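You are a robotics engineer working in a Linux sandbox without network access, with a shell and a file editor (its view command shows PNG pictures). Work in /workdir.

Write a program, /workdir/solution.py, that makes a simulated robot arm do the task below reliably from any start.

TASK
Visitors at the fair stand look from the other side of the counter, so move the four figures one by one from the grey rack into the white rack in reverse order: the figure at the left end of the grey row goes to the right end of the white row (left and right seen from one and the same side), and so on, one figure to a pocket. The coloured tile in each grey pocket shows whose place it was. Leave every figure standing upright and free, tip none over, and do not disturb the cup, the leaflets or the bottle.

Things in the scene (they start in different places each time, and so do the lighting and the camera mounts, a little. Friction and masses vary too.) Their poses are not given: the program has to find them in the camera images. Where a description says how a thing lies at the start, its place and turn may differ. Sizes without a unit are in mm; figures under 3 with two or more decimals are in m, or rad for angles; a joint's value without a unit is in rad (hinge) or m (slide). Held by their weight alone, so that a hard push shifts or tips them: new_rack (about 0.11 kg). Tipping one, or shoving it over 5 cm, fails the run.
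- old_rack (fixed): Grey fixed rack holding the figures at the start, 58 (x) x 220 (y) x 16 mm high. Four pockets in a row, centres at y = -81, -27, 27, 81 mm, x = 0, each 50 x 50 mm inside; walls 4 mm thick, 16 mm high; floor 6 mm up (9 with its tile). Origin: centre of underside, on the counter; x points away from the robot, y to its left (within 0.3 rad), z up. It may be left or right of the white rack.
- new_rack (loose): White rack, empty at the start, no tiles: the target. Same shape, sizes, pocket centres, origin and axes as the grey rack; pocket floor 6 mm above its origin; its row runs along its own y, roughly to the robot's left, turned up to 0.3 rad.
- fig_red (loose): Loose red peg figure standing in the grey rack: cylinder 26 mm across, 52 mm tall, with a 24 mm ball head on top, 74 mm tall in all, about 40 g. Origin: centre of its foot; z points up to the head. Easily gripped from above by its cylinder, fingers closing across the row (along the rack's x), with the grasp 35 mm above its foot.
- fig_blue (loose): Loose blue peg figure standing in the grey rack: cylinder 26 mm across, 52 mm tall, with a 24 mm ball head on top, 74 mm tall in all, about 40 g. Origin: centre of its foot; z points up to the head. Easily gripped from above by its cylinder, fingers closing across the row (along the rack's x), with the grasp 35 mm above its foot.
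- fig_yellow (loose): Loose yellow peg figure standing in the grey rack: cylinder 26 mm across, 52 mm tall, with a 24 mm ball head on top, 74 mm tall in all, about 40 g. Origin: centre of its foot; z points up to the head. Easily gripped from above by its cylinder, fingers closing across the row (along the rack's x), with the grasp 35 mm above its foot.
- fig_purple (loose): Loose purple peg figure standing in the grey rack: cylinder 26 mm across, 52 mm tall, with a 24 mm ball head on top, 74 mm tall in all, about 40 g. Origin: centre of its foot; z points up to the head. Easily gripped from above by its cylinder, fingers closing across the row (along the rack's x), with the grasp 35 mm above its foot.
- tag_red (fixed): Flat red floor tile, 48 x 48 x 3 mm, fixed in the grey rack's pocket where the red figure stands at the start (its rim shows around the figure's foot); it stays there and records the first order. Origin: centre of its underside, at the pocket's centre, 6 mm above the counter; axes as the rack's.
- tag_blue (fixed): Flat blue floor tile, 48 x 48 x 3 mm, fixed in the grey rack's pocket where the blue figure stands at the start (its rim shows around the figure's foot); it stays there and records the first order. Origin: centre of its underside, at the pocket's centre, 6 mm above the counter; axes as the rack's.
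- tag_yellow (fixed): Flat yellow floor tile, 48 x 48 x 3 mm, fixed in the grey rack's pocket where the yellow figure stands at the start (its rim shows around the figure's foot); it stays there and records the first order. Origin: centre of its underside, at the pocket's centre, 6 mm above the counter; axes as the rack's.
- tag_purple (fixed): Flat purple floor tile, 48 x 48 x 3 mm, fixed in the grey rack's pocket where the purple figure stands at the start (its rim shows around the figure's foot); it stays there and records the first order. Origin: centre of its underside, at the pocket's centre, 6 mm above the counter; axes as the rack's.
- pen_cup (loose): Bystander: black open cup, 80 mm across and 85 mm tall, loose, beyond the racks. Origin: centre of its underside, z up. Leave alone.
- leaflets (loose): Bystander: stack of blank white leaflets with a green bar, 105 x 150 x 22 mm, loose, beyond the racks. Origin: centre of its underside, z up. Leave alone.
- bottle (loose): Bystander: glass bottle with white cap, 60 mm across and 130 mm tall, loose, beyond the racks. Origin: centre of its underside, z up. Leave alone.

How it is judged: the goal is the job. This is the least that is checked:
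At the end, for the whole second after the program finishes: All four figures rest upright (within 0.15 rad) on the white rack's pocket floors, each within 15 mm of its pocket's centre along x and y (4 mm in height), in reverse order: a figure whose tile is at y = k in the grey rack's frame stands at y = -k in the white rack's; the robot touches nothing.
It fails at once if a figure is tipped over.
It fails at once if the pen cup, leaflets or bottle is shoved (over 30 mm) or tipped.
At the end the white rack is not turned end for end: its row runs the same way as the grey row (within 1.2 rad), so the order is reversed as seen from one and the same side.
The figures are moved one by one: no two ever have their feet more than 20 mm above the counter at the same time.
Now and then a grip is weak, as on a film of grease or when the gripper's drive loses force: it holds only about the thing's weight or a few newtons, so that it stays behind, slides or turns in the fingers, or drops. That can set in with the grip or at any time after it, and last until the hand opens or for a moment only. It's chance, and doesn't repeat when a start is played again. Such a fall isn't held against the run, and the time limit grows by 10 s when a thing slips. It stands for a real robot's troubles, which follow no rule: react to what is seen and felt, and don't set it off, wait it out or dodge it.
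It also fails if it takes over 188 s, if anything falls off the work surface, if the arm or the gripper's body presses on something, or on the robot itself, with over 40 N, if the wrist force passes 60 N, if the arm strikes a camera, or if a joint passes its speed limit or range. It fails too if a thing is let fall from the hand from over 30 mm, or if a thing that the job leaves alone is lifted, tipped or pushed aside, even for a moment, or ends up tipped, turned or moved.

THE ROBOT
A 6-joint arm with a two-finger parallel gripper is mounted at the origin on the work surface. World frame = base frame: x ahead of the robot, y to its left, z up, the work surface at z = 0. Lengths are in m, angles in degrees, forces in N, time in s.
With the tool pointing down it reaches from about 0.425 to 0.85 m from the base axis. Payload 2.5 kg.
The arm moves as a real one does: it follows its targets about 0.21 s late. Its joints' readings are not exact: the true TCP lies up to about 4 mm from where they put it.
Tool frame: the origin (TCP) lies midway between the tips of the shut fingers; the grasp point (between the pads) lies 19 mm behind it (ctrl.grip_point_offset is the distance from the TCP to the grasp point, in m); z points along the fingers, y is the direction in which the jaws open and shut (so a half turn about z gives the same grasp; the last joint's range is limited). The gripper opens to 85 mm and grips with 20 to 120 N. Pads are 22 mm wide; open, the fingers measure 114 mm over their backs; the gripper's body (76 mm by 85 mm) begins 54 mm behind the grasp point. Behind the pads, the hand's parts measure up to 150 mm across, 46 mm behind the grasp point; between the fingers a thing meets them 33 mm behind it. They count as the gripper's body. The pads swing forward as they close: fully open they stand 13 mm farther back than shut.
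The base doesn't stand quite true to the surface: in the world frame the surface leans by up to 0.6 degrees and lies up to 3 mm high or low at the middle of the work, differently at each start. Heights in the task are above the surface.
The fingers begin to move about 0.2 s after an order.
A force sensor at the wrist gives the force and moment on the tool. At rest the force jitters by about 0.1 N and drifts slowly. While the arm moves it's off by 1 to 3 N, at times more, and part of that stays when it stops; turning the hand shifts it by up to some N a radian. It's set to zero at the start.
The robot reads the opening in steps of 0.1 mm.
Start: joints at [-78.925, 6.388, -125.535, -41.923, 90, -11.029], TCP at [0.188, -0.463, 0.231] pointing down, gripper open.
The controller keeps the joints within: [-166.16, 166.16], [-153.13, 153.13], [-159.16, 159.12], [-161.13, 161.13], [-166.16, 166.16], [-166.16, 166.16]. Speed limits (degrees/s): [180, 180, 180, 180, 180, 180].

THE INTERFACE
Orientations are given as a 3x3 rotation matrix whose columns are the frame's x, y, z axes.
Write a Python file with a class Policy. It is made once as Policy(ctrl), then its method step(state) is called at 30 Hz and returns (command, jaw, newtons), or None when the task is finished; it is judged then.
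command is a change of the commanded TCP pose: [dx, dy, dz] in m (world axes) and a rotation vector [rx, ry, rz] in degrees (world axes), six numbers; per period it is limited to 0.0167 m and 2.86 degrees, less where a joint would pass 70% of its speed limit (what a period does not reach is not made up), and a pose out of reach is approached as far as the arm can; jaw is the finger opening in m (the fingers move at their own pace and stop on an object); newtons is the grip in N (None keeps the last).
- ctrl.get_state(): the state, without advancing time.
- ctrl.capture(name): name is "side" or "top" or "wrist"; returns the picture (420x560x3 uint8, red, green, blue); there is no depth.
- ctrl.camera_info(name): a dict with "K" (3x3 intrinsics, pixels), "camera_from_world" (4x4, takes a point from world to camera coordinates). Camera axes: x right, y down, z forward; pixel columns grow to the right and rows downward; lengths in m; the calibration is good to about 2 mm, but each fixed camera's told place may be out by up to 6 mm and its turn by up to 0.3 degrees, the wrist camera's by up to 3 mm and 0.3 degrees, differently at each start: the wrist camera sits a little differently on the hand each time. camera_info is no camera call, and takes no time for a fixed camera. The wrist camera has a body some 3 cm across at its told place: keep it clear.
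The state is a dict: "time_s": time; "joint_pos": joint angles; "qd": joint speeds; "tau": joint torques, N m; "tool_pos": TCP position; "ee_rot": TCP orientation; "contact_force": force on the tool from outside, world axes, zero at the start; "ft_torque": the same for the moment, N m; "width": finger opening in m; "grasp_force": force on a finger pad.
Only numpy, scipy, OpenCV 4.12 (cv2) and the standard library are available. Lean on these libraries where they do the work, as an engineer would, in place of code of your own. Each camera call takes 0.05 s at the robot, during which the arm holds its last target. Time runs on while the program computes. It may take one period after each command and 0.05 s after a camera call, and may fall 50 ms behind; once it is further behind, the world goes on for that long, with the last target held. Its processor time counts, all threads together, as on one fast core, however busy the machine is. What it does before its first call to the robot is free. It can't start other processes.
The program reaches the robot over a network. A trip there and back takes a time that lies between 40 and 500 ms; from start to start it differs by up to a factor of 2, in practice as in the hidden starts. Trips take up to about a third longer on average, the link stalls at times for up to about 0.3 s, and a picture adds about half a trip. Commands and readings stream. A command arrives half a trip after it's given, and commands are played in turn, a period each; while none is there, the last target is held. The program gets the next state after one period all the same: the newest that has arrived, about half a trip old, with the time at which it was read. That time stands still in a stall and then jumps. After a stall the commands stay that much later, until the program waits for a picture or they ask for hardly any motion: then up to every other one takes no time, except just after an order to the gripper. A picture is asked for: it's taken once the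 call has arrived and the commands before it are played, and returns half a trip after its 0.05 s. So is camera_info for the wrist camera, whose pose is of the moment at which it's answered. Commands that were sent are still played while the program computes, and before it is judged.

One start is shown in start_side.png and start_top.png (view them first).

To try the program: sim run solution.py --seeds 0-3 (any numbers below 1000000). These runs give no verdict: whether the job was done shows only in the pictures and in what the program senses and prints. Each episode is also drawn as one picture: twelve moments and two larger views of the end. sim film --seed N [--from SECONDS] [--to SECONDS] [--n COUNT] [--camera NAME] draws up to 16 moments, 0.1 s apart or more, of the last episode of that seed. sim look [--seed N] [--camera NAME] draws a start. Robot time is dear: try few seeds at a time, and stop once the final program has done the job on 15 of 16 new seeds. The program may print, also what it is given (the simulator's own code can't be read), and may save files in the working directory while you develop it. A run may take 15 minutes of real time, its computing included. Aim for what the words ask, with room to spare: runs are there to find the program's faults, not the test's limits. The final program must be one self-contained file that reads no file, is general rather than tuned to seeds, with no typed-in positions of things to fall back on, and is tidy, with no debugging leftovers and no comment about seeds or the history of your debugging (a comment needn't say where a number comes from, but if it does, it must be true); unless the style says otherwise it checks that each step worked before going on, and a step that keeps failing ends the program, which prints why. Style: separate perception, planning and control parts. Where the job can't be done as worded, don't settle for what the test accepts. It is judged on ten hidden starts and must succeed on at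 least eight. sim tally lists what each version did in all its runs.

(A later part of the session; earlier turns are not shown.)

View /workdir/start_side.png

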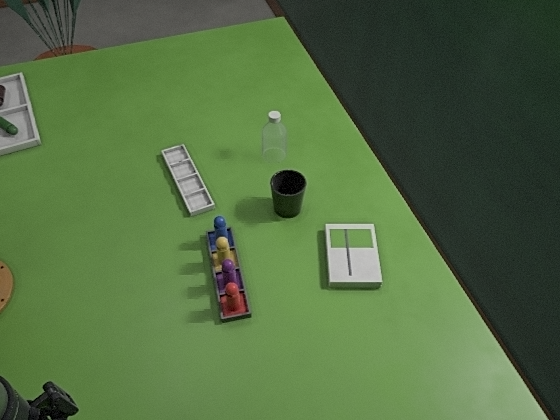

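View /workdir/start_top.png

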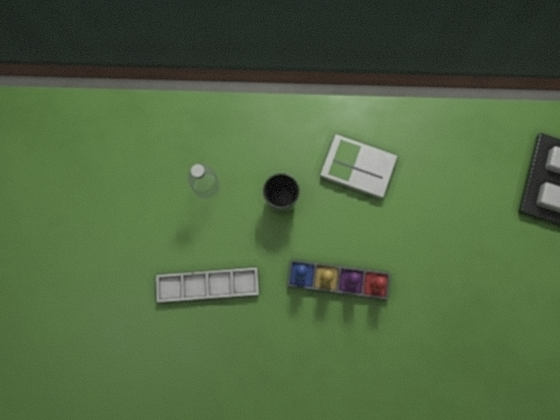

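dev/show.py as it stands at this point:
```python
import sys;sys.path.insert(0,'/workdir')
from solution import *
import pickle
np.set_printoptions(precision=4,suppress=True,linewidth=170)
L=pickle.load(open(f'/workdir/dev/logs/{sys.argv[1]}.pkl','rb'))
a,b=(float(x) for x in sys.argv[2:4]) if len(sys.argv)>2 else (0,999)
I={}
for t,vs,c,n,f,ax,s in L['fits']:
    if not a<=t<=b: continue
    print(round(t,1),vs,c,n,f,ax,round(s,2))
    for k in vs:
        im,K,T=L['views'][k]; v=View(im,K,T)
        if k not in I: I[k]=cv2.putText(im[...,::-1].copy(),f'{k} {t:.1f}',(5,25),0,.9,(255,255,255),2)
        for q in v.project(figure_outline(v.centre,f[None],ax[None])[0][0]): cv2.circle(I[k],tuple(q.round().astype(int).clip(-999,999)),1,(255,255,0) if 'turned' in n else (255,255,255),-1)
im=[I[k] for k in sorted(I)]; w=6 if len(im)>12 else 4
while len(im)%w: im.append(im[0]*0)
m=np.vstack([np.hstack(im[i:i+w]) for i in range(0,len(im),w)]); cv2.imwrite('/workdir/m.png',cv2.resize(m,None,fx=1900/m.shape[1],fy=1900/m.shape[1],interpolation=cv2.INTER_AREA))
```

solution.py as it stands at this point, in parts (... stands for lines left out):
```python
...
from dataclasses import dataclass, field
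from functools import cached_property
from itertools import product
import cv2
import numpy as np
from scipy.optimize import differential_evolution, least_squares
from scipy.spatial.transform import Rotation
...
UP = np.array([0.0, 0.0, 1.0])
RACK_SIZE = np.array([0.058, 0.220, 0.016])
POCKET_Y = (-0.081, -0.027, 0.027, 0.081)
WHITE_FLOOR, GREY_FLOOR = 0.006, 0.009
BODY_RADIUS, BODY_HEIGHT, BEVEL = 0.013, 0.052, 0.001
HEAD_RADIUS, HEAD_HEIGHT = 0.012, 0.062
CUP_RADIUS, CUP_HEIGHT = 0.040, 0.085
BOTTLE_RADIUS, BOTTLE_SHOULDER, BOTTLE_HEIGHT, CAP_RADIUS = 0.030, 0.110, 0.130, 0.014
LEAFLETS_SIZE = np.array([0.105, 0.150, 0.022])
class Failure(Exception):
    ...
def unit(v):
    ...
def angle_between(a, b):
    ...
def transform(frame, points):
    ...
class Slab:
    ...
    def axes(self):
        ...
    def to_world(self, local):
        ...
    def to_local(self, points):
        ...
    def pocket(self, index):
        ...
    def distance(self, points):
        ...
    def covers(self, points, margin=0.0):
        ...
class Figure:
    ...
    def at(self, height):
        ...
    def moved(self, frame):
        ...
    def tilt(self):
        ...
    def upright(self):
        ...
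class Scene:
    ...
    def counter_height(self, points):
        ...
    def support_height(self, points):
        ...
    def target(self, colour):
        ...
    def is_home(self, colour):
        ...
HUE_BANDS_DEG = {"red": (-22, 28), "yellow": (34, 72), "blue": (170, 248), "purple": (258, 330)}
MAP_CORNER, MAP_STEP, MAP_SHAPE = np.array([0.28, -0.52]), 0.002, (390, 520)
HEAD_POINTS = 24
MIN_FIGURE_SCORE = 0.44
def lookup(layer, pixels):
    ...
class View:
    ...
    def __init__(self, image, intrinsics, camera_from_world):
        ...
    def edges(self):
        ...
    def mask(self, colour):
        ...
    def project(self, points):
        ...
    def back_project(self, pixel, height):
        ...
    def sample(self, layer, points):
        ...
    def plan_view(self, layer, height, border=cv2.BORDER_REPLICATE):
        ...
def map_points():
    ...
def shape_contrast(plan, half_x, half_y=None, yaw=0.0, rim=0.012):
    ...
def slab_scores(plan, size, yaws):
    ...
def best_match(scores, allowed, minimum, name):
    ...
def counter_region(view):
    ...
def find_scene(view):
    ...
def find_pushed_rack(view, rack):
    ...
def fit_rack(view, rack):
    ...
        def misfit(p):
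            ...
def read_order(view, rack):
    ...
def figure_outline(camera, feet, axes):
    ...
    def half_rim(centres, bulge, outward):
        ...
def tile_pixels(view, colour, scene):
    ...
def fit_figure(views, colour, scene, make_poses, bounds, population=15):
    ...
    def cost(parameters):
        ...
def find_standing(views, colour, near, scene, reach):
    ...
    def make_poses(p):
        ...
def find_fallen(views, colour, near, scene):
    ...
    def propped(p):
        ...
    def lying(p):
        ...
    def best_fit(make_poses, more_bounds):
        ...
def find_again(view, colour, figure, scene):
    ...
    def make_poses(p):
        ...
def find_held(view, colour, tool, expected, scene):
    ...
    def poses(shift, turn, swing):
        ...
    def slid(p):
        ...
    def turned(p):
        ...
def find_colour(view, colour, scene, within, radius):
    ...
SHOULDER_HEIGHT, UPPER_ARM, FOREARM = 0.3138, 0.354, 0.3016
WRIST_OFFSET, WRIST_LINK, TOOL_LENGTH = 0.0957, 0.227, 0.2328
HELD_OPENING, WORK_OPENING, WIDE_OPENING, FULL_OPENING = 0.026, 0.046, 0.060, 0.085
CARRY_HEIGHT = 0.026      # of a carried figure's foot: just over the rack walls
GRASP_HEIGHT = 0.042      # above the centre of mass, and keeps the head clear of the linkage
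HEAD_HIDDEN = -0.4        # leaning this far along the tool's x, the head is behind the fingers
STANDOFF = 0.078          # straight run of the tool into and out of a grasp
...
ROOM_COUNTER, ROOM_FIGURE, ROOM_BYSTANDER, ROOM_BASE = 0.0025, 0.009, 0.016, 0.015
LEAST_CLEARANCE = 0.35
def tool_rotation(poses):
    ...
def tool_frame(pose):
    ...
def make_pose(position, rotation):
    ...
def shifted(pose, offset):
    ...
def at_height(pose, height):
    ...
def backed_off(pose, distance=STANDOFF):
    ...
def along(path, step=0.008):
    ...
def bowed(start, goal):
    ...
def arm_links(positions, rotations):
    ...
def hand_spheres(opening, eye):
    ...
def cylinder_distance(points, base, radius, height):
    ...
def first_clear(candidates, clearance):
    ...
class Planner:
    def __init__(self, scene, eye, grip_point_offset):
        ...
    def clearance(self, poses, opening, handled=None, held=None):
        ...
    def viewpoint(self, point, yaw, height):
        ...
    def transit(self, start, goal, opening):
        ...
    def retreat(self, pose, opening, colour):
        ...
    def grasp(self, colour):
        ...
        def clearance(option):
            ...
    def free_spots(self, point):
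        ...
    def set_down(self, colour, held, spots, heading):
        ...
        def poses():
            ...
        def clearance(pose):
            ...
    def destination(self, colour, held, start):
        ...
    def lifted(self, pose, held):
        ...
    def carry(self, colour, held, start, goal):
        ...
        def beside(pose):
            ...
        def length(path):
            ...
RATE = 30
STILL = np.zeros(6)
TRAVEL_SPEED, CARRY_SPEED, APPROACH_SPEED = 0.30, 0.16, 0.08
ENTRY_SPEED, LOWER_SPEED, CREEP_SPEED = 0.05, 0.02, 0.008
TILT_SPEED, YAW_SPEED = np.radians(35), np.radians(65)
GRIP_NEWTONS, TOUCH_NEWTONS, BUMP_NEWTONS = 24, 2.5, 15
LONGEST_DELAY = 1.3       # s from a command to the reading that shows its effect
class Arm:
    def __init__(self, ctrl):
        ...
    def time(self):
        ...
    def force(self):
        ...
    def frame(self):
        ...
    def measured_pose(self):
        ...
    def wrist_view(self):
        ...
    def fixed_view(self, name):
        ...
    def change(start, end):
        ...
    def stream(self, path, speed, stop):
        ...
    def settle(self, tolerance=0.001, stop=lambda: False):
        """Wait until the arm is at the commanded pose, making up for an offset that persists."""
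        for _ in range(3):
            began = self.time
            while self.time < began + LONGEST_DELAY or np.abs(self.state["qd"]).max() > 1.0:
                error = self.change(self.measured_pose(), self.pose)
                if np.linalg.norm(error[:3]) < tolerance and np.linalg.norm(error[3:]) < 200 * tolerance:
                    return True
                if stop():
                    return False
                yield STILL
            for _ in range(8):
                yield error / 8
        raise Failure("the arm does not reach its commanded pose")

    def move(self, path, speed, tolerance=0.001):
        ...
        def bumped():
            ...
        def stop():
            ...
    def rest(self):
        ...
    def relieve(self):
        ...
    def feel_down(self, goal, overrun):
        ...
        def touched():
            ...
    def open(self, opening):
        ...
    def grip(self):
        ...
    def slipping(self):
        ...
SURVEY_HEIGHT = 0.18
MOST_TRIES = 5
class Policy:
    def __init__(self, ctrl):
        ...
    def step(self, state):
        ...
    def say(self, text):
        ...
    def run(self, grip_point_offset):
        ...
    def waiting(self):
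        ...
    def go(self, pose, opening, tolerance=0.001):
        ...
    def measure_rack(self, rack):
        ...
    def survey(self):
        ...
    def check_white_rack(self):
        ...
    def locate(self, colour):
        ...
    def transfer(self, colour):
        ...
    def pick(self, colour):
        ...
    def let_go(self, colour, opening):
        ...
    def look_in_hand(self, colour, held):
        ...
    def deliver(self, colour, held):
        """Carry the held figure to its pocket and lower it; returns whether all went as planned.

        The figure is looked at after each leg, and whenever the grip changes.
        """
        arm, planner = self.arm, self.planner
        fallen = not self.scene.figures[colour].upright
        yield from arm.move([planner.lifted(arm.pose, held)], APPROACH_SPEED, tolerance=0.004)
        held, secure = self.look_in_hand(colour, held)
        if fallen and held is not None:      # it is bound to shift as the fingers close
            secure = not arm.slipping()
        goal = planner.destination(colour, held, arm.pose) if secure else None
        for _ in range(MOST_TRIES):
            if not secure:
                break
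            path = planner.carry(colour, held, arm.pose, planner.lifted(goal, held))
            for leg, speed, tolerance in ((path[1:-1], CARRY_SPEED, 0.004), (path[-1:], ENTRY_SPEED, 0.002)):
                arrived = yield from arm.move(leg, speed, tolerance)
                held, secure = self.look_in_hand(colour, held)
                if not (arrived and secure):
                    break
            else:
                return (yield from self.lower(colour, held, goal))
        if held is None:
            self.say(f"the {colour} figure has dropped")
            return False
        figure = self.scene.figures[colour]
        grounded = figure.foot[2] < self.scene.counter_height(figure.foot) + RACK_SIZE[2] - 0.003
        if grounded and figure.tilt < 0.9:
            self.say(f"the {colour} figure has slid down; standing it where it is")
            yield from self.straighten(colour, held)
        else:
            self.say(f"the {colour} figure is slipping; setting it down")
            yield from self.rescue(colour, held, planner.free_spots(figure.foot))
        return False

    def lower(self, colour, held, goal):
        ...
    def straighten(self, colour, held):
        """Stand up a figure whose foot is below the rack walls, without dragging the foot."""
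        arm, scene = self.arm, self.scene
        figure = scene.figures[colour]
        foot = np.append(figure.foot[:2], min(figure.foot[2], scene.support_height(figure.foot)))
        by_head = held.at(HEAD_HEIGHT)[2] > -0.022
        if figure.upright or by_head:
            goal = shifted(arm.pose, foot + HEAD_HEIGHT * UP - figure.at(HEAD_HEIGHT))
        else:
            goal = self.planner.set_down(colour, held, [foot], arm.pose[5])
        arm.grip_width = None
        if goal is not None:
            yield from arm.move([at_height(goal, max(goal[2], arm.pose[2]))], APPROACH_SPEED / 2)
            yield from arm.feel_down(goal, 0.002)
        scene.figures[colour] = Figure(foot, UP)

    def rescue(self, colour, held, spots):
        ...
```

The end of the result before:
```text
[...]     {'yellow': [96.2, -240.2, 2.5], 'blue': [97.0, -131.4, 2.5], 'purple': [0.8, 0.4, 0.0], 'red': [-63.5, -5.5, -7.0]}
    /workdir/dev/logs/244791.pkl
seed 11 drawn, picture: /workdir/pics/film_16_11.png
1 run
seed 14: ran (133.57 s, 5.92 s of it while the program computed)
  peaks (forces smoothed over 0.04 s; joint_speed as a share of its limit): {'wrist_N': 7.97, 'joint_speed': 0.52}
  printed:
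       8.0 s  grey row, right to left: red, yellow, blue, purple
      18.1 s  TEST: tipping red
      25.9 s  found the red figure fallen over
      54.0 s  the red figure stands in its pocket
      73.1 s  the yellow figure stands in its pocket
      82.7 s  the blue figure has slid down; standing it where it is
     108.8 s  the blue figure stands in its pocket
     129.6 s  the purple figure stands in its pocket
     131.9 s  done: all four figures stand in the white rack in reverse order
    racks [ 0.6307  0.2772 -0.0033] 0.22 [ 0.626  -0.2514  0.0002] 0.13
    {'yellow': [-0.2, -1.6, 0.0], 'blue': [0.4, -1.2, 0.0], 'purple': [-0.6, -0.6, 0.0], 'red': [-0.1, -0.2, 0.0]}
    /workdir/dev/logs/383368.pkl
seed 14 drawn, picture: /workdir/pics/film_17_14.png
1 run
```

```bash
cd /workdir; python3 dev/show.py 244791 50 102 | grep -v fallen; sim film --seed 11 --from 84 --to 101 --n 16; python3 - <<'E'
import pickle,numpy as np
np.set_printoptions(precision=3,suppress=True,linewidth=170)
L=pickle.load(open('/workdir/dev/logs/244791.pkl','rb'))
for s,p,j in L['states'][::8]:
    if 93.5<s['time_s']: print(round(s['time_s'],2),(s['tool_pos']*1000).round(1),p*[1000,1000,1000,1,1,1],round(s['width']*1000,1),round(s['grasp_force'],1),s['contact_force'].round(1),s['joint_pos'].round())
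E
```

View /workdir/m.png

```text
50.2 [16] red find_held.slid [0.59   0.1367 0.0212] [0.0003 0.0001 1.    ] 0.61
50.2 [16] red find_held.turned [0.5898 0.1377 0.021 ] [ 0.0062 -0.0153  0.9999] 0.62
52.5 [17] red find_held.slid [0.5378 0.1507 0.0096] [-0.0009 -0.0001  1.    ] 0.5
52.5 [17] red find_held.turned [0.5445 0.1501 0.0056] [-0.0885  0.0404  0.9953] 0.62
56.6 [18] red find_standing.make_poses [0.5571 0.1596 0.0003] [0. 0. 1.] 0.0
60.2 [19, 20] red find_standing.make_poses [ 0.4931  0.1572 -0.0057] [0. 0. 1.] 0.19
63.5 [21] purple find_standing.make_poses [0.5494 0.2038 0.0005] [0. 0. 1.] 0.75
69.1 [22] red find_again.make_poses [0.5063 0.1569 0.0073] [-0.9643  0.2648  0.    ] 0.65
73.6 [23] red find_held.slid [0.5067 0.1572 0.0331] [-0.9643  0.2648  0.0002] 0.66
73.6 [23] red find_held.turned [0.5061 0.1564 0.0292] [-0.9576  0.2797  0.0698] 0.69
77.3 [24] red find_held.slid [0.4663 0.1573 0.0506] [-0.001   0.0016  1.    ] 0.58
77.3 [24] red find_held.turned [0.4604 0.1661 0.0511] [ 0.0937 -0.1306  0.987 ] 0.62
78.9 [25] red find_held.slid [0.4672 0.1571 0.021 ] [-0.0004  0.0001  1.    ] 0.58
78.9 [25] red find_held.turned [0.4617 0.1645 0.023 ] [ 0.0907 -0.1424  0.9856] 0.62
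89.2 [26] red find_standing.make_poses [ 0.4667  0.1583 -0.0054] [0. 0. 1.] 0.73
90.7 [27] red find_standing.make_poses [ 0.4674  0.1583 -0.0054] [0. 0. 1.] 0.69
94.1 [28] red find_held.slid [0.4668 0.1583 0.0203] [0.0002 0.0003 1.    ] 0.61
94.1 [28] red find_held.turned [0.4669 0.159  0.0203] [-0.0009 -0.012   0.9999] 0.63
95.7 [29] red find_held.slid [ 0.4746  0.1685 -0.0181] [-0.0037 -0.0002  1.    ] 0.49
95.7 [29] red find_held.turned [ 0.4716  0.1633 -0.0064] [-0.0119 -0.015   0.9998] 0.65
picture: /workdir/pics/part_1_11.png
93.67 [467.6 158.4  18.2] [467.364 158.252  36.557   0.      0.     -1.853] 25.1 25.0 [-0.9 -0.2  2.6] [   8.   48. -133.  -91.   90.  114.]
93.96 [467.4 158.2  29.8] [467.364 158.252  43.891   0.      0.     -1.853] 25.1 24.8 [-0.5 -0.5  0.5] [   8.   45. -134.  -89.   90.  114.]
94.69 [467.3 158.2  43.7] [468.284 160.344  43.888   0.      0.     -1.85 ] 25.1 24.8 [-0.5  0.  -0.1] [   8.   42. -134.  -86.   90.  114.]
94.96 [467.1 158.5  43.4] [472.027 168.859  43.876   0.      0.     -1.841] 25.1 24.8 [-0.6 -0.8  0.3] [   8.   42. -134.  -86.   90.  114.]
95.22 [471.6 166.6  44.8] [472.027 168.859  43.876   0.      0.     -1.841] 30.0 0.0 [-0.6  0.3  0.7] [   8.   42. -133.  -85.   90.  114.]
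95.48 [473.  168.7  45.2] [472.027 168.859  43.876   0.      0.     -1.841] 21.6 44.0 [-1.6 -0.7  7.2] [   9.   42. -133.  -85.   90.  114.]
96.24 [473.1 168.8  45.2] [472.027 168.859  43.876   0.      0.     -1.841] 21.6 43.9 [-1.7 -1.   7.7] [   9.   42. -133.  -85.   90.  114.]
96.52 [473.2 168.9  45.2] [472.763 169.789  43.887   0.      0.     -1.841] 21.6 43.9 [-2.  -0.9  7.8] [   9.   42. -133.  -85.   90.  114.]
96.78 [473.8 169.5  45.2] [472.763 169.789  43.887   0.      0.     -1.841] 21.6 43.6 [-2.2 -1.3  8.4] [   9.   42. -132.  -85.   90.  114.]
97.04 [473.9 169.7  45.2] [472.763 169.789  43.887   0.      0.     -1.841] 21.6 43.6 [-1.7 -1.4  8.2] [   9.   42. -132.  -85.   90.  114.]
97.31 [473.9 169.7  45.2] [472.763 169.789  43.887   0.      0.     -1.841] 21.6 43.6 [-2.1 -1.3  8.4] [   9.   42. -132.  -85.   90.  114.]
97.58 [473.9 169.7  45.2] [472.763 169.789  43.887   0.      0.     -1.841] 21.6 43.6 [-2.  -1.6  8.2] [   9.   42. -132.  -85.   90.  114.]
97.85 [473.9 169.7  45.2] [472.763 169.789  43.887   0.      0.     -1.841] 21.6 43.6 [-2.1 -1.5  8.2] [   9.   42. -132.  -85.   90.  114.]
98.11 [474.  169.7  45.2] [472.763 169.789  43.887   0.      0.     -1.841] 21.6 44.1 [-2.7 -1.8 10.7] [   9.   42. -132.  -85.   90.  114.]
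98.36 [474.  169.7  45.1] [472.763 169.789  43.887   0.      0.     -1.841] 21.6 44.6 [-2.7 -2.  14.1] [   9.   42. -132.  -85.   90.  114.]
98.65 [474.  169.7  45.1] [472.763 169.789  43.887   0.      0.     -1.841] 21.6 44.6 [-2.9 -2.  14.2] [   9.   42. -132.  -85.   90.  114.]
98.91 [474.  169.7  45.1] [472.763 169.789  43.887   0.      0.     -1.841] 21.6 44.6 [-2.6 -2.  14.4] [   9.   42. -132.  -85.   90.  114.]
99.17 [474.  169.7  45.1] [472.763 169.789  43.887   0.      0.     -1.841] 21.6 44.6 [-2.7 -2.2 14.2] [   9.   42. -132.  -85.   90.  114.]
99.42 [474.  169.7  45.1] [472.763 169.789  43.887   0.      0.     -1.841] 21.6 44.6 [-2.9 -2.  14.5] [   9.   42. -132.  -85.   90.  114.]
99.72 [474.  169.7  45.1] [472.763 169.789  43.887   0.      0.     -1.841] 21.6 45.2 [-3.4 -2.  17.2] [   9.   42. -132.  -85.   90.  114.]
99.97 [474.1 169.8  45.1] [472.763 169.789  43.887   0.      0.     -1.841] 21.6 45.4 [-3.3 -2.2 19.1] [   9.   42. -132.  -85.   90.  114.]
100.17 [474.1 169.8  45.1] [472.763 169.789  43.887   0.      0.     -1.841] 21.6 45.5 [-3.2 -2.3 19.4] [   9.   42. -132.  -85.   90.  114.]
100.52 [474.1 169.8  45.1] [472.763 169.789  43.887   0.      0.     -1.841] 21.6 45.5 [-3.7 -2.3 19.6] [   9.   42. -132.  -85.   90.  114.]
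100.78 [474.1 169.8  45. ] [472.763 169.789  43.887   0.      0.     -1.841] 21.6 45.5 [-3.4 -2.3 19.5] [   9.   42. -132.  -85.   90.  114.]
101.04 [474.1 169.8  45.1] [472.763 169.789  43.887   0.      0.     -1.841] 21.6 45.5 [-3.4 -2.3 19.3] [   9.   42. -132.  -85.   90.  114.]
```

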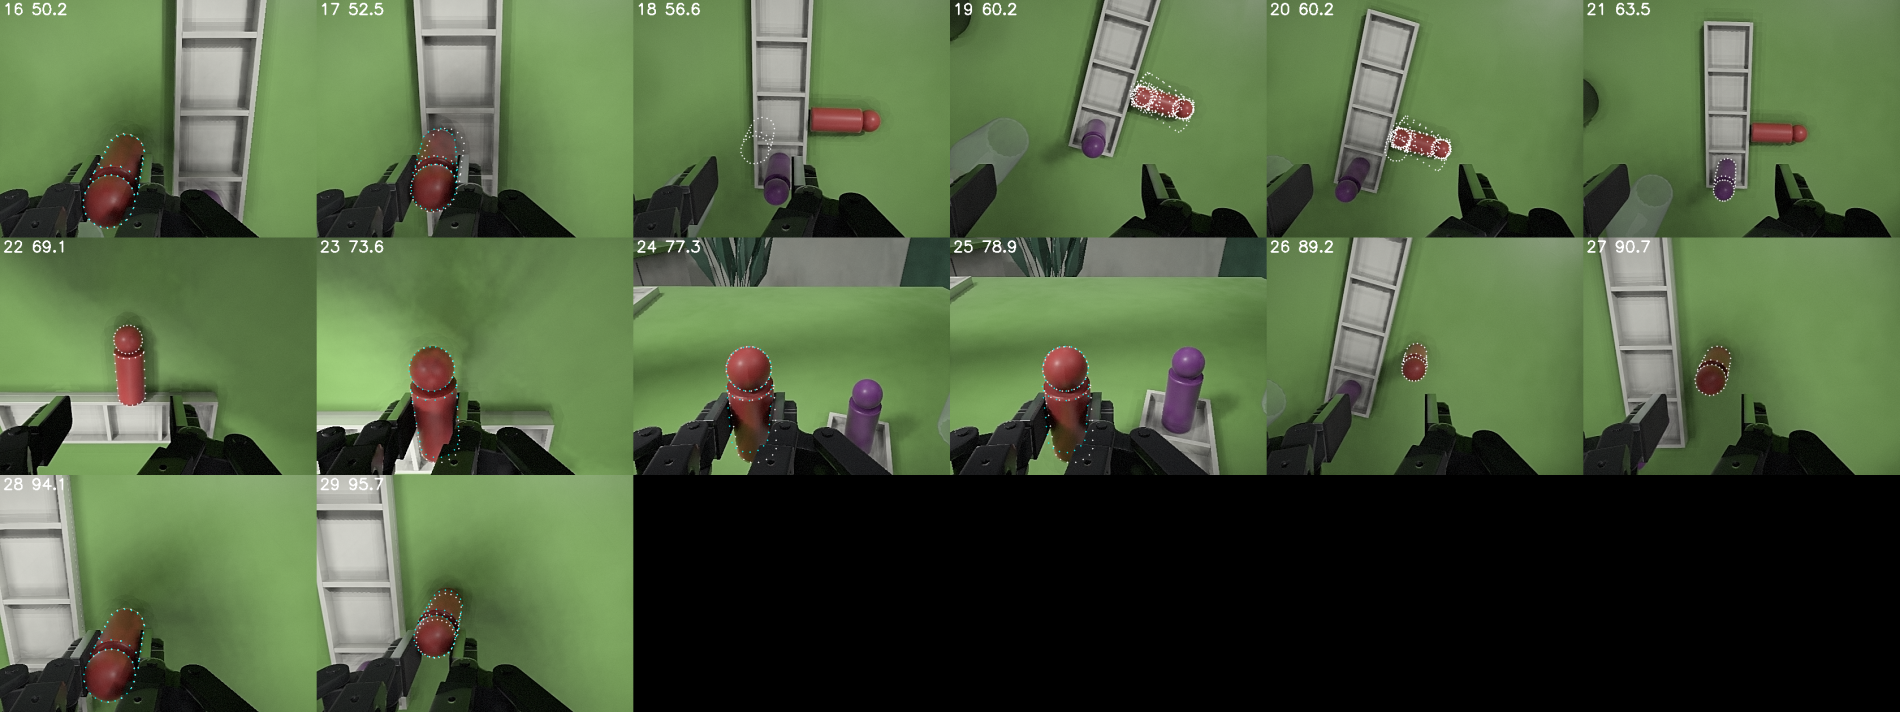

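```bash
cd /workdir; python3 - <<'E'
s=open('solution.py').read()
def R(a,b):
    global s
    assert s.count(a)==1,(a,s.count(a)); s=s.replace(a,b)
R('''        """Wait until the arm is at the commanded pose, making up for an offset that persists."""''','''        """Wait until the arm is at the commanded pose; returns False if it was stopped short.

        An offset that persists is made up for, unless the hand is pressing on something.
        """''')
R('''            for _ in range(8):
                yield error / 8
''','''            if np.linalg.norm(self.force) > 2 * TOUCH_NEWTONS:
                return False
            for _ in range(8):
                yield error / 8
''')
R("grounded = figure.foot[2] < self.scene.counter_height(figure.foot) + RACK_SIZE[2] - 0.003","grounded = figure.foot[2] < self.scene.support_height(figure.foot) + 0.003")
R('"""Stand up a figure whose foot is below the rack walls, without dragging the foot."""','"""Stand up a figure whose foot has come down on its support, without dragging the foot."""')
R('''            yield from arm.move([at_height(goal, max(goal[2], arm.pose[2]))], APPROACH_SPEED / 2)
            yield from arm.feel_down(goal, 0.002)
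''','''            yield from arm.move([at_height(goal, max(goal[2], arm.pose[2]))], APPROACH_SPEED / 2, tolerance=0.003)
            if arm.force[2] < TOUCH_NEWTONS:
                yield from arm.feel_down(goal, 0.002)
''')
open('solution.py','w').write(s)
E
cat -n solution.py | sed -n '1,1200p'; awk 'length>120' solution.py | wc -l
```

```text
     1	"""Move four peg figures from the grey rack into the white rack in reverse order.
     2	
     3	Perception  finds racks, figures and bystanders in camera pictures.
     4	Planning    chooses grasps, set-down poses and routes that keep clear of them.
     5	Control     streams motion to the arm and watches force and grip.
     6	Policy      runs the job, checking each step and recovering from slips.
     7	
     8	Lengths are in m and angles in rad unless a name says otherwise.
     9	"""
    10	from dataclasses import dataclass, field
    11	from functools import cached_property
    12	from itertools import product
    13	
    14	import cv2
    15	import numpy as np
    16	from scipy.optimize import differential_evolution, least_squares
    17	from scipy.spatial.transform import Rotation
    18	
    19	cv2.setNumThreads(1)
    20	
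    21	UP = np.array([0.0, 0.0, 1.0])
    22	
    23	RACK_SIZE = np.array([0.058, 0.220, 0.016])
    24	POCKET_Y = (-0.081, -0.027, 0.027, 0.081)
    25	WHITE_FLOOR, GREY_FLOOR = 0.006, 0.009
    26	BODY_RADIUS, BODY_HEIGHT, BEVEL = 0.013, 0.052, 0.001
    27	HEAD_RADIUS, HEAD_HEIGHT = 0.012, 0.062
    28	CUP_RADIUS, CUP_HEIGHT = 0.040, 0.085
    29	BOTTLE_RADIUS, BOTTLE_SHOULDER, BOTTLE_HEIGHT, CAP_RADIUS = 0.030, 0.110, 0.130, 0.014
    30	LEAFLETS_SIZE = np.array([0.105, 0.150, 0.022])
    31	
    32	
    33	class Failure(Exception):
    34	    """The job cannot go on; the message says why."""
    35	
    36	
    37	def unit(v):
    38	    return v / np.maximum(np.linalg.norm(v, axis=-1, keepdims=True), 1e-9)
    39	
    40	
    41	def angle_between(a, b):
    42	    return float(np.arccos(np.clip(a @ b, -1, 1)))
    43	
    44	
    45	def transform(frame, points):
    46	    return points @ frame[:3, :3].T + frame[:3, 3]
    47	
    48	
    49	@dataclass
    50	class Slab:
    51	    """A box lying on the counter: a rack or the stack of leaflets."""
    52	    origin: np.ndarray
    53	    yaw: float
    54	    size: np.ndarray
    55	    floor: float = 0.0
    56	
    57	    @property
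    58	    def axes(self):
    59	        c, s = np.cos(self.yaw), np.sin(self.yaw)
    60	        return np.array([[c, -s, 0], [s, c, 0], [0, 0, 1]])
    61	
    62	    def to_world(self, local):
    63	        return self.origin + np.asarray(local) @ self.axes.T
    64	
    65	    def to_local(self, points):
    66	        return (points - self.origin) @ self.axes
    67	
    68	    def pocket(self, index):
    69	        """Centre of a pocket's floor."""
    70	        return self.to_world([0, POCKET_Y[index], self.floor])
    71	
    72	    def distance(self, points):
    73	        """Signed distance from points to the box."""
    74	        over = np.abs(self.to_local(points) - UP * self.size[2] / 2) - self.size / 2
    75	        return np.linalg.norm(np.maximum(over, 0), axis=-1) + np.minimum(over.max(axis=-1), 0)
    76	
    77	    def covers(self, points, margin=0.0):
    78	        """Whether points lie over the box's footprint, grown by a margin."""
    79	        return (np.abs(self.to_local(points)[..., :2]) < self.size[:2] / 2 + margin).all(axis=-1)
    80	
    81	
    82	@dataclass
    83	class Figure:
    84	    """A figure's pose: the centre of its foot and the direction to its head."""
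    85	    foot: np.ndarray
    86	    axis: np.ndarray
    87	
    88	    def at(self, height):
    89	        return self.foot + height * self.axis
    90	
    91	    def moved(self, frame):
    92	        return Figure(transform(frame, self.foot), frame[:3, :3] @ self.axis)
    93	
    94	    @property
    95	    def tilt(self):
    96	        return angle_between(self.axis, UP)
    97	
    98	    @property
    99	    def upright(self):
   100	        return self.tilt < 0.1
   101	
   102	
   103	@dataclass
   104	class Scene:
   105	    """What is known about the things on the counter."""
   106	    grey: Slab
   107	    white: Slab
   108	    leaflets: Slab
   109	    cup: np.ndarray
   110	    bottle: np.ndarray
   111	    homes: dict = field(default_factory=dict)      # colour -> grey pocket
   112	    figures: dict = field(default_factory=dict)    # colour -> Figure
   113	
   114	    def counter_height(self, points):
   115	        """Height of the counter, which may lean from one rack to the other."""
   116	        a, b = self.grey.origin, self.white.origin
   117	        span = (b - a)[:2]
   118	        return a[2] + (b[2] - a[2]) * ((points[..., :2] - a[:2]) @ span) / (span @ span)
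   119	
   120	    def support_height(self, points):
   121	        """Height at which a figure would stand at these places."""
   122	        height = self.counter_height(points)
   123	        for rack in (self.grey, self.white):
   124	            height = np.where(rack.covers(points), rack.origin[2] + rack.floor, height)
   125	        return height
   126	
   127	    def target(self, colour):
   128	        """Where a figure belongs: the white pocket that mirrors its grey one."""
   129	        return self.white.pocket(len(POCKET_Y) - 1 - self.homes[colour])
   130	
   131	    def is_home(self, colour):
   132	        figure = self.figures[colour]
   133	        offset = (figure.foot - self.target(colour)) @ self.white.axes
   134	        return figure.upright and np.abs(offset[:2]).max() < 0.011
   135	
   136	
   137	# ----------------------------------------------------------------------------
   138	# Perception
   139	# ----------------------------------------------------------------------------
   140	
   141	HUE_BANDS_DEG = {"red": (-22, 28), "yellow": (34, 72), "blue": (170, 248), "purple": (258, 330)}
   142	MAP_CORNER, MAP_STEP, MAP_SHAPE = np.array([0.28, -0.52]), 0.002, (390, 520)
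   143	HEAD_POINTS = 24
   144	MIN_FIGURE_SCORE = 0.44
   145	
   146	
   147	def lookup(layer, pixels):
   148	    return cv2.remap(layer, pixels.astype(np.float32), None, cv2.INTER_LINEAR)
   149	
   150	
   151	class View:
   152	    """One picture with its camera geometry and the layers derived from it."""
   153	
   154	    def __init__(self, image, intrinsics, camera_from_world):
   155	        self.focal = intrinsics[0, 0]
   156	        self.projection = intrinsics @ camera_from_world[:3]
   157	        self.centre = np.linalg.inv(camera_from_world)[:3, 3]
   158	        self.rgb = cv2.GaussianBlur(image.astype(np.float32), (0, 0), 0.9)
   159	        red, green, blue = cv2.split(self.rgb)
   160	        self.green = green - np.maximum(red, blue)
   161	        self.off_counter = 1 - np.clip(self.green / (green + 4) / 0.15, 0, 1)
   162	        self.hue, self.saturation, self.value = cv2.split(cv2.cvtColor(self.rgb, cv2.COLOR_RGB2HSV))
   163	
   164	    @cached_property
   165	    def edges(self):
   166	        """Edge direction as a doubled-angle vector of length 0 to 1, at a fine and a broad scale."""
   167	        gx, gy = (cv2.Sobel(self.rgb, cv2.CV_32F, *order, scale=1 / 8) for order in ((1, 0), (0, 1)))
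   168	        total = np.ones((1, 3))
   169	        xx, yy, xy = (cv2.transform(a * b, total) for a, b in ((gx, gx), (gy, gy), (gx, gy)))
   170	        tensor = np.dstack([xx - yy, 2 * xy, xx + yy])
   171	        strength = np.sqrt(tensor[..., 2:])
   172	        fine = tensor[..., :2] / ((strength + 0.1) * (strength + 12))
   173	        tensor = cv2.GaussianBlur(tensor, (0, 0), 1.3)
   174	        return fine + tensor[..., :2] / (tensor[..., 2:] + 8)
   175	
   176	    def mask(self, colour):
   177	        """How well each pixel has a figure's colour, from 0 to 1."""
   178	        low, high = HUE_BANDS_DEG[colour]
   179	        in_band = (self.hue - low) % 360 < high - low
   180	        vivid = np.clip((self.saturation - 0.10) / 0.10, 0, 1)
   181	        return (in_band & (self.value > 18)) * vivid
   182	
   183	    def project(self, points):
   184	        pixels = points @ self.projection[:, :3].T + self.projection[:, 3]
   185	        return pixels[..., :2] / np.maximum(pixels[..., 2:], 1e-3)
   186	
   187	    def back_project(self, pixel, height):
   188	        ray = np.linalg.solve(self.projection[:, :3], np.append(pixel, 1))
   189	        return self.centre + ray * (height - self.centre[2]) / ray[2]
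   190	
   191	    def sample(self, layer, points):
   192	        """A layer's values at the pixels of an (n, m, 3) array of points."""
   193	        return lookup(layer, self.project(points))
   194	
   195	    def plan_view(self, layer, height, border=cv2.BORDER_REPLICATE):
   196	        """A layer as a map of the level plane at this height; rows are x, columns y."""
   197	        to_world = np.array([[0, MAP_STEP, MAP_CORNER[0]], [MAP_STEP, 0, MAP_CORNER[1]],
   198	                             [0, 0, height], [0, 0, 1]])
   199	        return cv2.warpPerspective(layer, self.projection @ to_world, MAP_SHAPE[::-1],
   200	                                   flags=cv2.INTER_LINEAR | cv2.WARP_INVERSE_MAP,
   201	                                   borderMode=border)
   202	
   203	
   204	def map_points():
   205	    cells = np.stack(np.indices(MAP_SHAPE), axis=-1)
   206	    return np.dstack([MAP_CORNER + cells * MAP_STEP, np.zeros(MAP_SHAPE)])
   207	
   208	
   209	def shape_contrast(plan, half_x, half_y=None, yaw=0.0, rim=0.012):
   210	    """Mean of a map inside a rectangle (or a disc) minus its mean just around it."""
   211	    reach = int((np.hypot(half_x, half_y or 0) + rim) / MAP_STEP) + 1
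   212	    x, y = np.mgrid[-reach:reach + 1, -reach:reach + 1] * MAP_STEP
   213	    if half_y is None:
   214	        distance = np.hypot(x, y) - half_x
   215	    else:
   216	        c, s = np.cos(yaw), np.sin(yaw)
   217	        distance = np.maximum(abs(c * x + s * y) - half_x, abs(c * y - s * x) - half_y)
   218	    inside, around = distance <= 0, (distance > 0) & (distance < rim)
   219	    kernel = inside / inside.sum() - around / around.sum()
   220	    return cv2.filter2D(plan, -1, kernel.astype(np.float32))
   221	
   222	
   223	def slab_scores(plan, size, yaws):
   224	    return np.array([shape_contrast(plan, size[0] / 2, size[1] / 2, yaw) for yaw in yaws])
   225	
   226	
   227	def best_match(scores, allowed, minimum, name):
   228	    """Place and layer index of the highest allowed score in a stack of maps."""
   229	    scores = np.where(allowed, scores, -np.inf)
   230	    layer, *cell = np.unravel_index(np.argmax(scores), scores.shape)
   231	    if scores.max() < minimum:
   232	        raise Failure(f"cannot find the {name} in the picture")
   233	    return np.append(MAP_CORNER + np.array(cell) * MAP_STEP, 0.0), layer
   234	
   235	
   236	def counter_region(view):
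   237	    """The map cells that lie on the counter: the convex hull of its largest green patch."""
   238	    green = (view.plan_view(view.off_counter, 0.0) < 0.3).astype(np.uint8)
   239	    outlines, _ = cv2.findContours(green, cv2.RETR_EXTERNAL, cv2.CHAIN_APPROX_SIMPLE)
   240	    hull = cv2.convexHull(max(outlines, key=cv2.contourArea))
   241	    return cv2.erode(cv2.fillConvexPoly(np.zeros_like(green), hull, 1), np.ones((7, 7))) > 0
   242	
   243	
   244	def find_scene(view):
   245	    """Rough places of the racks and the bystanders, from the top camera."""
   246	    points = map_points()
   247	
   248	    coloured = sum(view.mask(colour) for colour in HUE_BANDS_DEG)
   249	    yaws = np.linspace(-0.45, 0.45, 19)
   250	    rack_scores = slab_scores(view.plan_view(view.off_counter, 0.012), RACK_SIZE, yaws)
   251	    colourful = cv2.blur(view.plan_view(coloured, 0.012), (91, 21)) > 0.2
   252	    origin, turn = best_match(rack_scores, colourful, 0.5, "grey rack")
   253	    grey = Slab(origin, yaws[turn], RACK_SIZE, GREY_FLOOR)
   254	    origin, turn = best_match(rack_scores, ~grey.covers(points, 0.025), 0.5, "white rack")
   255	    white = Slab(origin, yaws[turn], RACK_SIZE, WHITE_FLOOR)
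   256	
   257	    free = counter_region(view) & ~grey.covers(points, 0.015) & ~white.covers(points, 0.015)
   258	    free &= points[..., 0] > min(grey.origin[0], white.origin[0])
   259	    yaws = np.linspace(-0.9, 0.9, 13)
   260	    paper = view.plan_view(view.off_counter, LEAFLETS_SIZE[2]) * free
   261	    paper = cv2.morphologyEx(cv2.dilate(paper, None), cv2.MORPH_CLOSE, np.ones((29, 29)))    # fills the bar
   262	    origin, turn = best_match(slab_scores(paper, LEAFLETS_SIZE, yaws), free, 0.35, "leaflets")
   263	    leaflets = Slab(origin, yaws[turn], LEAFLETS_SIZE)
   264	
   265	    free &= ~leaflets.covers(points, 0.015)
   266	    darkness = -np.log(view.plan_view(view.value, CUP_HEIGHT) + 20)
   267	    cup, _ = best_match(shape_contrast(darkness, CUP_RADIUS)[None], free, 0.2, "cup")
   268	    free &= np.linalg.norm(points - cup, axis=-1) > CUP_RADIUS + 0.02
   269	    whiteness = np.log(view.plan_view(view.rgb.min(axis=2), BOTTLE_HEIGHT) + 20)
   270	    cap = shape_contrast(whiteness, CAP_RADIUS, rim=0.008)
   271	    cap *= np.clip(shape_contrast(view.plan_view(view.off_counter, BOTTLE_HEIGHT), CAP_RADIUS), 0, 1)
   272	    bottle, _ = best_match(cap[None], free, 0.02, "bottle")
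   273	    return Scene(grey, white, leaflets, cup, bottle)
   274	
   275	
   276	def find_pushed_rack(view, rack):
   277	    """Rough pose of a rack that may have been pushed from this one, from the wrist camera."""
   278	    plan = view.plan_view(view.off_counter * (view.value > 50), rack.origin[2] + RACK_SIZE[2], cv2.BORDER_CONSTANT)
   279	    yaws = rack.yaw + np.linspace(-0.9, 0.9, 25)
   280	    nearby = np.linalg.norm((map_points() - rack.origin)[..., :2], axis=-1) < 0.09
   281	    origin, turn = best_match(slab_scores(plan, RACK_SIZE, yaws), nearby, 0.3, "rack")
   282	    return Slab(origin + UP * rack.origin[2], yaws[turn], RACK_SIZE, rack.floor)
   283	
   284	
   285	def fit_rack(view, rack):
   286	    """Refine a rack's pose from its outline against the counter, seen from above it."""
   287	    half_x, half_y, top = RACK_SIZE[0] / 2, RACK_SIZE[1] / 2, RACK_SIZE[2]
   288	    outline, normals = [], []
   289	    for side in (-1, 1):
   290	        for y in np.linspace(-0.95, 0.95, 30) * half_y:
   291	            outline.append([side * half_x, y, top])
   292	            normals.append([side, 0, 0])
   293	        for x in np.linspace(-0.9, 0.9, 20) * half_x:
   294	            outline.append([x, side * half_y, top])
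   295	            normals.append([0, side, 0])
   296	    outline, normals = np.array(outline), np.array(normals, float)
   297	    greenness = np.maximum(view.green, 0)
   298	    coloured = sum(view.mask(colour) for colour in HUE_BANDS_DEG) * (view.saturation > 0.35)
   299	
   300	    for reach in (0.024, 0.006, 0.003):
   301	        steps = np.arange(-reach, reach, 0.0002)
   302	        scans = rack.to_world(outline[:, None] + normals[:, None] * steps[:, None])
   303	        rise = np.gradient(cv2.GaussianBlur(view.sample(greenness, scans), (0, 1), 3), axis=1)
   304	        edges = scans[np.arange(len(scans)), rise.argmax(axis=1)]
   305	        behind = edges - 0.0015 * normals @ rack.axes.T
< truncated lines 306-914 >
...                return True
   915	                if stop():
   916	                    return False
   917	                yield STILL
   918	            if np.linalg.norm(self.force) > 2 * TOUCH_NEWTONS:
   919	                return False
   920	            for _ in range(8):
   921	                yield error / 8
   922	        raise Failure("the arm does not reach its commanded pose")
   923	
   924	    def move(self, path, speed, tolerance=0.001):
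   925	        """Follow a path through free space; returns False if a held figure slipped or caught on the way."""
   926	        rest = self.force
   927	
   928	        def bumped():
   929	            return np.linalg.norm(self.force - rest) > BUMP_NEWTONS
   930	
   931	        def stop():
   932	            return bumped() or self.slipping()
   933	
   934	        arrived = (yield from self.stream(path, speed, stop)) and (yield from self.settle(tolerance, stop))
   935	        if bumped():
   936	            yield from self.relieve()
   937	            if self.jaw > 0:
   938	                raise Failure("the hand ran into something")
   939	        if not arrived:
   940	            yield from self.rest()
   941	        return arrived
   942	
   943	    def rest(self):
   944	        """Wait until every command has been played and the arm stands still."""
   945	        began = self.time
   946	        while self.time < began + 0.7 or (np.abs(self.state["qd"]).max() > 1.0 and self.time < began + 2):
   947	            yield STILL
   948	
   949	    def relieve(self):
   950	        """Take back what was commanded beyond the place at which the hand was stopped."""
   951	        yield from self.stream([self.measured_pose()], APPROACH_SPEED / 2, lambda: False)
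   952	
   953	    def feel_down(self, goal, overrun):
   954	        """Go down to a pose and at most `overrun` below it; returns whether something was touched.
   955	
   956	        The arm is never commanded far beyond where it has been seen to be free,
   957	        which bounds the force however late the readings come.
   958	        """
   959	        rest = self.force[2]
   960	
   961	        def touched():
   962	            return self.force[2] - rest > TOUCH_NEWTONS
   963	
   964	        height = self.pose[2] - goal[2]
   965	        stages = [(h, LOWER_SPEED) for h in (0.012, 0.004) if h < height - 0.002]
   966	        stages += [(-depth, CREEP_SPEED) for depth in np.arange(0, overrun + 1e-6, 0.002) if -depth < height]
   967	        for level, speed in stages:
   968	            yield from self.stream([shifted(goal, UP * level)], speed, touched)
   969	            began = self.time
   970	            while (not touched() and self.state["tool_pos"][2] > self.pose[2] + speed * 0.1
   971	                   and self.time < began + LONGEST_DELAY):
   972	                yield STILL
   973	            if touched():
   974	                for _ in range(4):
   975	                    yield STILL
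   976	                if touched():
   977	                    yield from self.relieve()
   978	                    return True
   979	        return False
   980	
   981	    def open(self, opening):
   982	        self.jaw, self.grip_width = opening, None
   983	        began = self.time
   984	        while abs(self.state["width"] - opening) > 0.002:
   985	            if self.time > began + 4:
   986	                raise Failure("the gripper does not open")
   987	            yield STILL
   988	
   989	    def grip(self):
   990	        """Close the fingers; returns whether they are pressing on a figure's body."""
   991	        self.jaw = 0.0
   992	        began, firm = self.time, 0
   993	        while firm < 5 and self.time < began + 2.2:
   994	            firm = firm + 1 if self.state["grasp_force"] > 0.8 * GRIP_NEWTONS else 0
   995	            yield STILL
   996	        self.grip_width = self.state["width"]
   997	        return firm == 5 and abs(self.grip_width - HELD_OPENING) < 0.004
   998	
   999	    def slipping(self):
  1000	        return self.grip_width is not None and (abs(self.state["width"] - self.grip_width) > 0.001
  1001	                                                or self.state["grasp_force"] < 0.5 * GRIP_NEWTONS)
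  1002	
  1003	
  1004	# ----------------------------------------------------------------------------
  1005	# The job
  1006	# ----------------------------------------------------------------------------
  1007	
  1008	SURVEY_HEIGHT = 0.18
  1009	MOST_TRIES = 5
  1010	
  1011	
  1012	class Policy:
  1013	    def __init__(self, ctrl):
  1014	        self.arm = Arm(ctrl)
  1015	        self.parked = self.arm.pose
  1016	        self.scene = self.planner = None
  1017	        self.job = self.run(ctrl.grip_point_offset)
  1018	
  1019	    def step(self, state):
  1020	        self.arm.state = state
  1021	        try:
  1022	            return next(self.job), self.arm.jaw, GRIP_NEWTONS
  1023	        except StopIteration:
  1024	            self.say("done: all four figures stand in the white rack in reverse order")
  1025	        except Failure as failure:
  1026	            self.say(f"giving up: {failure}")
  1027	        return None
  1028	
  1029	    def say(self, text):
  1030	        print(f"{self.arm.time:6.1f} s  {text}")
  1031	
  1032	    def run(self, grip_point_offset):
  1033	        self.scene = scene = find_scene(self.arm.fixed_view("top"))
  1034	        eye = np.linalg.inv(self.arm.camera_from_tool)[:3, 3]
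  1035	        self.planner = Planner(scene, eye, grip_point_offset)
  1036	        yield from self.survey()
  1037	        tries = dict.fromkeys(scene.homes, 0)
  1038	        while waiting := self.waiting():
  1039	            colour = waiting[0]
  1040	            tries[colour] += 1
  1041	            if tries[colour] > MOST_TRIES:
  1042	                raise Failure(f"the {colour} figure is not in its pocket after {MOST_TRIES} tries")
  1043	            yield from self.transfer(colour)
  1044	            if not self.waiting():
  1045	                yield from self.check_white_rack()
  1046	
  1047	    def waiting(self):
  1048	        """Figures still to be moved: strays first, then along the grey row."""
  1049	        scene = self.scene
  1050	        return sorted((colour for colour in scene.homes if not scene.is_home(colour)),
  1051	                      key=lambda c: (scene.figures[c].upright and bool(scene.grey.covers(scene.figures[c].foot)),
  1052	                                     scene.homes[c]))
  1053	
  1054	    def go(self, pose, opening, tolerance=0.001):
  1055	        """Take the empty hand to a pose."""
  1056	        path = self.planner.transit(self.arm.pose, pose, max(opening, self.arm.jaw))
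  1057	        if opening < self.arm.jaw:
  1058	            self.arm.jaw = opening
  1059	        yield from self.arm.move(path[1:], TRAVEL_SPEED, tolerance)
  1060	        yield from self.arm.open(opening)
  1061	
  1062	    def measure_rack(self, rack):
  1063	        """Look at a rack from above; returns its pose and the picture."""
  1064	        for height in SURVEY_HEIGHT + np.array([0, 0.04, 0.08]):
  1065	            yield from self.go(self.planner.viewpoint(rack.origin, rack.yaw, height), FULL_OPENING)
  1066	            view = self.arm.wrist_view()
  1067	            if measured := fit_rack(view, rack):
  1068	                return measured, view
  1069	            rack = find_pushed_rack(view, rack)
  1070	        raise Failure("cannot make out a rack's outline with the wrist camera")
  1071	
  1072	    def survey(self):
  1073	        """Measure both racks and read the order of the figures."""
  1074	        scene = self.scene
  1075	        rough = (scene.white.origin + scene.grey.origin) / 2
  1076	        scene.white, _ = yield from self.measure_rack(scene.white)
  1077	        scene.grey, view = yield from self.measure_rack(scene.grey)
  1078	        top_camera_error = (scene.white.origin + scene.grey.origin) / 2 - rough
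  1079	        for origin in (scene.cup, scene.bottle, scene.leaflets.origin):
  1080	            origin += top_camera_error
  1081	        scene.homes = read_order(view, scene.grey)
  1082	        if scene.homes is None:
  1083	            raise Failure("cannot read the order of the colours in the grey rack")
  1084	        for colour, index in scene.homes.items():
  1085	            pocket = scene.grey.pocket(index)
  1086	            scene.figures[colour] = find_standing([view], colour, pocket, scene, 0.011) or Figure(pocket, UP)
  1087	        self.say("grey row, right to left: " + ", ".join(sorted(scene.homes, key=scene.homes.get)))
  1088	
  1089	    def check_white_rack(self):
  1090	        """Measure the white rack anew, and the figures that should be standing in it."""
  1091	        scene = self.scene
  1092	        placed = [colour for colour in scene.homes if scene.is_home(colour)]
  1093	        scene.white, view = yield from self.measure_rack(scene.white)
  1094	        for colour in placed:
  1095	            if figure := find_standing([view], colour, scene.target(colour), scene, 0.013):
  1096	                scene.figures[colour] = figure
  1097	            else:
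  1098	                yield from self.locate(colour)
  1099	
  1100	    def locate(self, colour):
  1101	        """Find a figure that is not where it was thought to be, standing or fallen."""
  1102	        scene = self.scene
  1103	        near = scene.figures.pop(colour).at(0.03)
  1104	        for attempt in range(3):
  1105	            if attempt == 1:
  1106	                yield from self.go(self.parked, FULL_OPENING, tolerance=0.01)
  1107	                seen = find_colour(self.arm.fixed_view("top"), colour, scene, near, 0.35)
  1108	                near = scene.grey.pocket(scene.homes[colour]) if seen is None else seen
  1109	            views = []
  1110	            for offset in (0.035, -0.035):
  1111	                yield from self.go(self.planner.viewpoint(near + [0, offset, 0], 0, 0.16), FULL_OPENING)
  1112	                views.append(self.arm.wrist_view())
  1113	                seen = find_colour(views[-1], colour, scene, near, 0.2)
  1114	                near = near if seen is None else seen
  1115	            figure = find_standing(views, colour, near, scene, 0.04) or find_fallen(views, colour, near, scene)
  1116	            if figure:
  1117	                scene.figures[colour] = figure
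  1118	                self.say(f"found the {colour} figure " + ("standing" if figure.upright else "fallen over"))
  1119	                return
  1120	        raise Failure(f"cannot find the {colour} figure")
  1121	
  1122	    def transfer(self, colour):
  1123	        """One try at moving a figure; its pose in the scene is up to date afterwards."""
  1124	        arm, scene = self.arm, self.scene
  1125	        held = yield from self.pick(colour)
  1126	        if held is None:
  1127	            return
  1128	        as_planned = yield from self.deliver(colour, held)
  1129	        yield from self.let_go(colour, WORK_OPENING)
  1130	        foot = scene.figures[colour].foot
  1131	        if np.linalg.norm(arm.pose[3:5]) > 0.3:
  1132	            yield from self.go(self.planner.viewpoint(foot, 0, 0.15), WORK_OPENING)
  1133	        figure = find_standing([arm.wrist_view()], colour, foot, scene, 0.014)
  1134	        if figure:
  1135	            scene.figures[colour] = figure
  1136	        else:
  1137	            yield from self.locate(colour)
  1138	        if not (as_planned and figure) and not scene.grey.covers(scene.figures[colour].foot):
  1139	            yield from self.check_white_rack()
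  1140	        if scene.is_home(colour):
  1141	            self.say(f"the {colour} figure stands in its pocket")
  1142	
  1143	    def pick(self, colour):
  1144	        """Grip a figure; returns its pose in the tool frame, or None if that failed."""
  1145	        arm, scene = self.arm, self.scene
  1146	        pose, opening = self.planner.grasp(colour)
  1147	        yield from self.go(backed_off(pose), opening)
  1148	        figure = find_again(arm.wrist_view(), colour, scene.figures[colour], scene)
  1149	        if figure is None:
  1150	            self.say(f"the {colour} figure is not where it was")
  1151	            yield from self.locate(colour)
  1152	            return None
  1153	        pose = shifted(pose, figure.foot - scene.figures[colour].foot)
  1154	        scene.figures[colour] = figure
  1155	        if self.planner.clearance(pose, opening, colour) < LEAST_CLEARANCE / 2:
  1156	            return None
  1157	        if figure.upright:
  1158	            yield from arm.move([backed_off(pose), pose], APPROACH_SPEED)
  1159	        else:
  1160	            above = shifted(pose, UP * 0.005)
  1161	            yield from arm.move([backed_off(above), above], APPROACH_SPEED)
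  1162	            if (yield from arm.feel_down(pose, 0)):
  1163	                yield from arm.move([shifted(arm.pose, UP * 0.003)], APPROACH_SPEED)
  1164	        held = figure.moved(np.linalg.inv(tool_frame(arm.pose)))
  1165	        if (yield from arm.grip()):
  1166	            return held
  1167	        self.say(f"no firm grip on the {colour} figure")
  1168	        yield from self.let_go(colour, opening)
  1169	        return None
  1170	
  1171	    def let_go(self, colour, opening):
  1172	        yield from self.arm.open(opening)
  1173	        yield from self.arm.move([self.planner.retreat(self.arm.pose, opening, colour)], 1.5 * APPROACH_SPEED)
  1174	
  1175	    def look_in_hand(self, colour, held):
  1176	        """The held figure's pose now (None if it is gone) and whether it is held securely."""
  1177	        arm = self.arm
  1178	        view = arm.wrist_view()
  1179	        self.scene.figures[colour] = held.moved(arm.frame)
  1180	        if arm.state["width"] < 0.015:
  1181	            return None, False
  1182	        seen = None
  1183	        if held.axis[0] > HEAD_HIDDEN:
  1184	            seen = find_held(view, colour, arm.frame, held, self.scene)
  1185	        if seen is None:
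  1186	            self.say(f"cannot make out the {colour} figure in the hand; going by feel")
  1187	            return held, not arm.slipping()
  1188	        shift = (seen.foot - held.foot) * [1, 0, 1]
  1189	        if np.linalg.norm(shift) < 0.005 and angle_between(seen.axis, held.axis) < 0.07:
  1190	            return Figure(held.foot + [0, seen.foot[1] - held.foot[1], 0], held.axis), not arm.slipping()
  1191	        self.scene.figures[colour] = seen.moved(arm.frame)
  1192	        return seen, False
  1193	
  1194	    def deliver(self, colour, held):
  1195	        """Carry the held figure to its pocket and lower it; returns whether all went as planned.
  1196	
  1197	        The figure is looked at after each leg, and whenever the grip changes.
  1198	        """
  1199	        arm, planner = self.arm, self.planner
  1200	        fallen = not self.scene.figures[colour].upright
1
```

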